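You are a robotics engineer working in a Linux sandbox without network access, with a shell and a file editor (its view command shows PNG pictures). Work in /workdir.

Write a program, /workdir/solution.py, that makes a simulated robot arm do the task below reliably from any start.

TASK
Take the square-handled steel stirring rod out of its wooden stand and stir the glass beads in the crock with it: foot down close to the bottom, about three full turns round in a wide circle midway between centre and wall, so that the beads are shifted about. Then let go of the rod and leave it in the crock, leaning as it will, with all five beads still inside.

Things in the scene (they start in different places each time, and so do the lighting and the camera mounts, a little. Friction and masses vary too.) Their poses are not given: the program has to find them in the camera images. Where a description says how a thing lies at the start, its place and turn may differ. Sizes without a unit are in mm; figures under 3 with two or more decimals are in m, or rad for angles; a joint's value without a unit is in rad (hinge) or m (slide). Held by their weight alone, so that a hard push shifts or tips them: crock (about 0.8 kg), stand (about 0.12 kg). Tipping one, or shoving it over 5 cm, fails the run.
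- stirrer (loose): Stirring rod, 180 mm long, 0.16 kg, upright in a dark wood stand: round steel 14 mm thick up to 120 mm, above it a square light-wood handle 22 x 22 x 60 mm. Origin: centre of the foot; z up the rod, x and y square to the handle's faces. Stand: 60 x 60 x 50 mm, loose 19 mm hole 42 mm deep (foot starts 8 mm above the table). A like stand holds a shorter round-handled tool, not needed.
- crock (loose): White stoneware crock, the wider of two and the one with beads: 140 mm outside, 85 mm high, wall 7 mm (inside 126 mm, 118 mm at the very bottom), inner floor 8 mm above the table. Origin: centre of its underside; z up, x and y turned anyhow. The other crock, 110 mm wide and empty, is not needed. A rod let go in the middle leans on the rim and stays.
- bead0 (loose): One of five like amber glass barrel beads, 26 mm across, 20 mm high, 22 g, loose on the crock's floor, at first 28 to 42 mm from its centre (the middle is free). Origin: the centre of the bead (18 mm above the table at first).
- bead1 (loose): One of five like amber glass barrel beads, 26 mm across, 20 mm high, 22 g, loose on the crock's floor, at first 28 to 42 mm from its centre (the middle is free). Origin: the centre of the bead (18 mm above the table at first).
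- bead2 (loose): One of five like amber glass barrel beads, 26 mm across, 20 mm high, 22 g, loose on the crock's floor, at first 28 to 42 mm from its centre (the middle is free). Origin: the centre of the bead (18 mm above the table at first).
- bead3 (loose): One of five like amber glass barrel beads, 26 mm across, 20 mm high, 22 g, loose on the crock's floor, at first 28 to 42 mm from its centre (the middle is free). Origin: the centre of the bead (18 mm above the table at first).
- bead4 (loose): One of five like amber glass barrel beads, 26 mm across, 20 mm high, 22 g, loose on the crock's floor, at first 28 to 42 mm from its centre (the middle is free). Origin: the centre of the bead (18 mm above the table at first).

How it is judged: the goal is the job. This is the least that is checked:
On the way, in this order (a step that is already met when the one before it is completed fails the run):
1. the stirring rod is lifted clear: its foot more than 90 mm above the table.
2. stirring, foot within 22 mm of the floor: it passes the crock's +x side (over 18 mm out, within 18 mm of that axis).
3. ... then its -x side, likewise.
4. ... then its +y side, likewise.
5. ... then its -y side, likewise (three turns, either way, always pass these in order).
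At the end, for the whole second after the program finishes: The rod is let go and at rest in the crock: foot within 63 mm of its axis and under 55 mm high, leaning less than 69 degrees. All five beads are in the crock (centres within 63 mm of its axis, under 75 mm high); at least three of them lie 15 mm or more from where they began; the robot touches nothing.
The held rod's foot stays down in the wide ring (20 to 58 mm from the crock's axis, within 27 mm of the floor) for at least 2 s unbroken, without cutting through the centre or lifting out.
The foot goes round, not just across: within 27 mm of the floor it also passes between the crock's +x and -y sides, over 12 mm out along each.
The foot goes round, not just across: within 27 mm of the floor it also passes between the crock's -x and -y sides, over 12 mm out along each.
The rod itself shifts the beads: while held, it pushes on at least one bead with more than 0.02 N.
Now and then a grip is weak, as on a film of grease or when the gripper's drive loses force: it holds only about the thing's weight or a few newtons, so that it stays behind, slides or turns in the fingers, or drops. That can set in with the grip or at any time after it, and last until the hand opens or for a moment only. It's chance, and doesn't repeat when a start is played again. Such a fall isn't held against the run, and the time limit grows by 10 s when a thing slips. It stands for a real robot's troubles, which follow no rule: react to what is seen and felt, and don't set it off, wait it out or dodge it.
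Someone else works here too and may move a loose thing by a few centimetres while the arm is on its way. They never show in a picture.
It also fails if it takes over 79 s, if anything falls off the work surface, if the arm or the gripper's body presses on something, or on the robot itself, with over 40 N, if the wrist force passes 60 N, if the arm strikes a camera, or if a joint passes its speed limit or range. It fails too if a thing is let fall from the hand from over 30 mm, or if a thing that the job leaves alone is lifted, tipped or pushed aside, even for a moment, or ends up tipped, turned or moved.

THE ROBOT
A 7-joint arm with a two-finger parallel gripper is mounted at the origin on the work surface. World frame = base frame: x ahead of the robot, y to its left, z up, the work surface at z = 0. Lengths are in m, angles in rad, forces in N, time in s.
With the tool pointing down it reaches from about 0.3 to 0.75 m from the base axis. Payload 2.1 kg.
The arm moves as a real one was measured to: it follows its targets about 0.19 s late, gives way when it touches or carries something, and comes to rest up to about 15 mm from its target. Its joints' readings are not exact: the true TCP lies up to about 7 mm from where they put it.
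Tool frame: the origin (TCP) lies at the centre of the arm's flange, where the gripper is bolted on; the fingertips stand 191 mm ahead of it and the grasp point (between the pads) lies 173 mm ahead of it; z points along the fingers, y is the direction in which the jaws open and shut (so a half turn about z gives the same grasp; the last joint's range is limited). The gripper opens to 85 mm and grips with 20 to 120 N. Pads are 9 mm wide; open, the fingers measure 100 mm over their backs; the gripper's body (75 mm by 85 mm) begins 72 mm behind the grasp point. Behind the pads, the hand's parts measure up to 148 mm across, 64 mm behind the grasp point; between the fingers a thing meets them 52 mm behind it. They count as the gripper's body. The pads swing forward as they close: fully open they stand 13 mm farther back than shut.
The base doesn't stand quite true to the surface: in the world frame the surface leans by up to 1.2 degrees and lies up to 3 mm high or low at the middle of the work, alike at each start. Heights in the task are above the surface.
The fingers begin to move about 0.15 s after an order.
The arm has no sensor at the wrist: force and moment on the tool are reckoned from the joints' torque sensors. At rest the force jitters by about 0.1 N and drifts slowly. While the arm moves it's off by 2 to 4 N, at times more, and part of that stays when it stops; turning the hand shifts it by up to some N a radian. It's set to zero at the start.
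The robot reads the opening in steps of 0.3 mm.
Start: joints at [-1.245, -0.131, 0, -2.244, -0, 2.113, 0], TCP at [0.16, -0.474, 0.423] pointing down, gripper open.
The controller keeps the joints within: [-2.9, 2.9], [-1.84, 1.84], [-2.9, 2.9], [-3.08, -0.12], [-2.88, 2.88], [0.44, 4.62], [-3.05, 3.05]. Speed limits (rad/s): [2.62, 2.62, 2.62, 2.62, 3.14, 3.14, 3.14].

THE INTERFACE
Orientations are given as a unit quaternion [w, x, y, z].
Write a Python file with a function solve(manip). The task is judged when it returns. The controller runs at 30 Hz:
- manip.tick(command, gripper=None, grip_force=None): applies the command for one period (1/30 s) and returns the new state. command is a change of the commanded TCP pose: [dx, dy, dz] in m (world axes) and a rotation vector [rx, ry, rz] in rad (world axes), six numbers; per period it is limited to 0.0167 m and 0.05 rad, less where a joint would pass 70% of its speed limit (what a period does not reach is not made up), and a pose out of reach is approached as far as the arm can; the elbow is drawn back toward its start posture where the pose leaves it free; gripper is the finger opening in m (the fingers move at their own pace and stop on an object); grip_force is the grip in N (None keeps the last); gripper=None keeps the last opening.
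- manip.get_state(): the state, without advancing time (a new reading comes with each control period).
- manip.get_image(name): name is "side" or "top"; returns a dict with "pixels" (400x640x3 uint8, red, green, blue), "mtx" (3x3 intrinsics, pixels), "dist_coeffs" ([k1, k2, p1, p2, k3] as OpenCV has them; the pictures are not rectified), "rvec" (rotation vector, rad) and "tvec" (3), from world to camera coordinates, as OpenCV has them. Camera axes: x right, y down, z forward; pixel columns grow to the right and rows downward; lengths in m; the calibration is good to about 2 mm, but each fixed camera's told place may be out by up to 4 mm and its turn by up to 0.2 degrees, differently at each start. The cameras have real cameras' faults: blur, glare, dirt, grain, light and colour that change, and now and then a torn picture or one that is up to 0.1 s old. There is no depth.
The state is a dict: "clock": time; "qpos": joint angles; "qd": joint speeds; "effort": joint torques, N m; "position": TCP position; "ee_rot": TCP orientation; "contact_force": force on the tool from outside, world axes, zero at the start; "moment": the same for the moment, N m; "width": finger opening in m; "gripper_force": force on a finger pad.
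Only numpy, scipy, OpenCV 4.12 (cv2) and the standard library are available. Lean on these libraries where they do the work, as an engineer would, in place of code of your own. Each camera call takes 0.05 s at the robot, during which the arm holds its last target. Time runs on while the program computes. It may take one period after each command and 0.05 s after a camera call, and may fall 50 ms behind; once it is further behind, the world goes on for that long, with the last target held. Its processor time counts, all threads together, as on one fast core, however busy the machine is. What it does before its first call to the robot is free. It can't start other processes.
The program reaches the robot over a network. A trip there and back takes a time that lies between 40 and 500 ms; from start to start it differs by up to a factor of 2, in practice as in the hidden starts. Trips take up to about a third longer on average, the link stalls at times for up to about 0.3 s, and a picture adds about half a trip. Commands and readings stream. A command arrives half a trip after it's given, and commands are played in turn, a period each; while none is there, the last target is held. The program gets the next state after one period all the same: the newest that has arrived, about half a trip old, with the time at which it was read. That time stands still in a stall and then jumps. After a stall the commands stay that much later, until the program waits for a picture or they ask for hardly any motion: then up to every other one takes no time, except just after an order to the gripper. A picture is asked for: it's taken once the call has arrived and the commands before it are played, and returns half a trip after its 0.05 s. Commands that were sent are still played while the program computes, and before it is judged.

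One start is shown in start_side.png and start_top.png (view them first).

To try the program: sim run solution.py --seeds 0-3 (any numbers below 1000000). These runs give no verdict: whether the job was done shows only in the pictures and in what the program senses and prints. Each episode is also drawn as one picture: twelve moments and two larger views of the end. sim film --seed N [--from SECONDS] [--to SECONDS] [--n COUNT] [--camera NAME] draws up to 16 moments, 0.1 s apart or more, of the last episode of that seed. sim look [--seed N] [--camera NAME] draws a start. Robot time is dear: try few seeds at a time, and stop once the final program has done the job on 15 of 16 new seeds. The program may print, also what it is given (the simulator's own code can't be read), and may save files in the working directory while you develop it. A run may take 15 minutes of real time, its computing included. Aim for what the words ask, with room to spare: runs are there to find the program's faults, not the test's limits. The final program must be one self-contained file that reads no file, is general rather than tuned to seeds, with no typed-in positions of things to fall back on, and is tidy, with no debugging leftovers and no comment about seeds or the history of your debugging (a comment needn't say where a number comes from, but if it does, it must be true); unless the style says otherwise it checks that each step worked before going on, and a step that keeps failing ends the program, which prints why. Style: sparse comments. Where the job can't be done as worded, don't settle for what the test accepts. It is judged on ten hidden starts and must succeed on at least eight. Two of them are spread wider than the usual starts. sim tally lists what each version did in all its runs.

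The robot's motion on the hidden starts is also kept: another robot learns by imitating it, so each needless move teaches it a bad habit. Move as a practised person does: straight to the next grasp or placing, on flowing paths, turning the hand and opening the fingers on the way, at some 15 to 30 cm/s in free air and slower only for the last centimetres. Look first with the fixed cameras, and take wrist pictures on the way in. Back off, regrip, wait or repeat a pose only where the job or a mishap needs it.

View /workdir/start_side.png

View /workdir/start_top.png

```bash
cd /workdir; ls -la; sim --help; sim run --help; sim look --help; sim film --help; python3 -V; nproc
```

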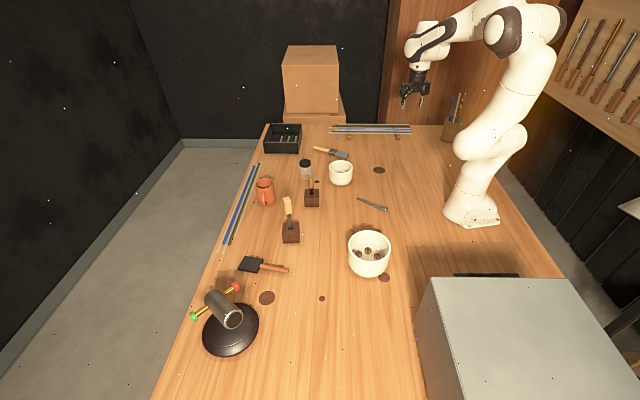

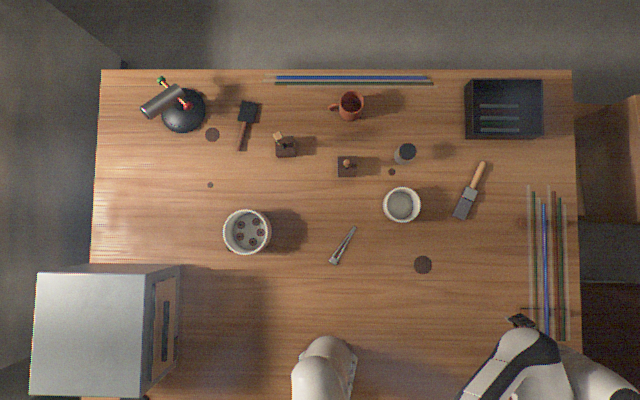

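```text
total 732
drwxr-xr-x  3 agent agent   4096 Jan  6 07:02 .
drwxr-xr-x 23 root  root    4096 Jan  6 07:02 ..
drwxr-xr-x  2 agent agent   4096 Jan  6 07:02 pics
-rw-r--r--  1 agent agent 303338 Jan  1  1970 start_side.png
-rw-r--r--  1 agent agent 429939 Jan  1  1970 start_top.png
usage: sim [-h] {run,look,film,tally} ...

positional arguments:
  {run,look,film,tally}

options:
  -h, --help            show this help message and exit
usage: sim run [-h] [--seeds SEEDS] [--film] program

positional arguments:
  program

options:
  -h, --help     show this help message and exit
  --seeds SEEDS
  --film
usage: sim look [-h] [--seed SEED] [--camera CAMERA]

options:
  -h, --help       show this help message and exit
  --seed SEED
  --camera CAMERA
usage: sim film [-h] [--seed SEED] [--from START] [--to STOP] [--n N]
                [--camera CAMERA]

options:
  -h, --help       show this help message and exit
  --seed SEED
  --from START
  --to STOP
  --n N
  --camera CAMERA
Python 3.13.15
4
```

```bash
cd /workdir; mkdir -p dev data; cat > dev/cap.py <<'E'
import numpy as np, pickle, time, os
def solve(manip):
    s=manip.get_state(); print(s)
    out=[]
    for i in range(3):
        for n in ("top","side"):
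            im=manip.get_image(n); out.append((n,im)); print(n,manip.get_state()['clock'])
    for n,im in out[:2]: print(n,{k:v for k,v in im.items() if k!='pixels'})
    k=len([f for f in os.listdir('/workdir/data') if f.startswith('cap')])
    pickle.dump((s,out),open('/workdir/data/cap_%d_%d.pkl'%(k,np.random.randint(1e6)),'wb'))
E
time sim run dev/cap.py --seeds 0-1; ls data pics; time sim look --seed 2; ls pics
```

```text
seed 0: ran (2.18 s)
  peaks (forces smoothed over 0.04 s; joint_speed as a share of its limit): {'wrist_N': 0.08, 'joint_speed': 0.0}
  printed:
    {'clock': 0.0, 'qpos': array([-1.24500240e+00, -1.31779512e-01,  7.41775587e-04, -2.24296062e+00,
           -3.26630344e-07,  2.11283482e+00,  4.49359831e-06]), 'qd': array([-0.00060648, -0.00078693, -0.00041732, -0.0004158 ,  0.00041558,
            0.0008133 , -0.00047739]), 'effort': array([ -0.04305451, -26.31545729,  -0.10009963,  22.85930842,
             0.67336391,   2.30904631,   0.03768903]), 'position': array([ 0.16044079, -0.47373625,  0.42340989]), 'ee_rot': array([ 5.21573127e-04,  8.12635435e-01, -5.82771793e-01,  6.43439525e-04]), 'contact_force': array([0., 0., 0.]), 'moment': array([-0.00169411, -0.00109581, -0.0025482 ]), 'gripper_force': 0.0, 'width': 0.08534599999999999}
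    top 0.1167
    side 0.2583
    top 0.4083
    side 0.55
    top 0.7
    side 0.8417
    top {'mtx': array([[366.35,   0.  , 321.98],
           [  0.  , 366.46, 193.03],
           [  0.  ,   0.  ,   1.  ]]), 'dist_coeffs': array([-0.0326 ,  0.03686, -0.00016, -0.00024, -0.01284]), 'rvec': array([ 2.18826784, -2.20042897,  0.08457625]), 'tvec': array([-0.002449  ,  0.52114876,  1.15222451])}
    side {'mtx': array([[289.35      ,   0.        , 334.24444444],
           [  0.        , 289.35      , 202.59444444],
           [  0.        ,   0.        ,   1.        ]]), 'dist_coeffs': array([0., 0., 0., 0., 0.]), 'rvec': array([-0.0164078 ,  2.82179582, -1.35380067]), 'tvec': array([0.52075401, 0.04557986, 1.17181533])}
seed 1: ran (2.3 s)
  peaks (forces smoothed over 0.04 s; joint_speed as a share of its limit): {'wrist_N': 0.08, 'joint_speed': 0.0}
  printed:
    {'clock': 0.0, 'qpos': array([-1.24499962e+00, -1.31776964e-01,  7.37898942e-04, -2.24296338e+00,
            4.58622141e-07,  2.11284217e+00, -1.00083144e-06]), 'qd': array([-0.00051803, -0.00056231,  0.00073665,  0.00010745,  0.0004915 ,
            0.00035419, -0.0003041 ]), 'effort': array([ -0.03605978, -26.2634098 ,  -0.0750785 ,  22.92126515,
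             0.71972716,   2.3290362 ,   0.0368741 ]), 'position': array([ 0.1604404 , -0.47373677,  0.423408  ]), 'ee_rot': array([ 5.21688050e-04,  8.12636608e-01, -5.82770157e-01,  6.44611198e-04]), 'contact_force': array([0., 0., 0.]), 'moment': array([ 0.00251459, -0.00575327,  0.00170216]), 'gripper_force': 0.0, 'width': 0.08534599999999999}
    top 0.1333
    side 0.3
    top 0.4667
    side 0.6333
    top 0.8
    side 0.9667
    top {'mtx': array([[366.35,   0.  , 321.98],
           [  0.  , 366.46, 193.03],
           [  0.  ,   0.  ,   1.  ]]), 'dist_coeffs': array([-0.0326 ,  0.03686, -0.00016, -0.00024, -0.01284]), 'rvec': array([ 2.16607423, -2.20959316,  0.09222128]), 'tvec': array([0.01725863, 0.51884599, 1.17078574])}
    side {'mtx': array([[289.35      ,   0.        , 334.24444444],
           [  0.        , 289.35      , 202.59444444],
           [  0.        ,   0.        ,   1.        ]]), 'dist_coeffs': array([0., 0., 0., 0., 0.]), 'rvec': array([-0.04883812, -2.833391  ,  1.34488919]), 'tvec': array([0.5179835 , 0.01401138, 1.19382692])}
2 run
data:
cap_0_14768.pkl
cap_1_542629.pkl

pics:
picture: /workdir/pics/look_1.png
look_1.png

real	0m9.230s
user	0m0.035s
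sys	0m0.004s

real	0m3.708s
user	0m0.036s
sys	0m0.008s
```

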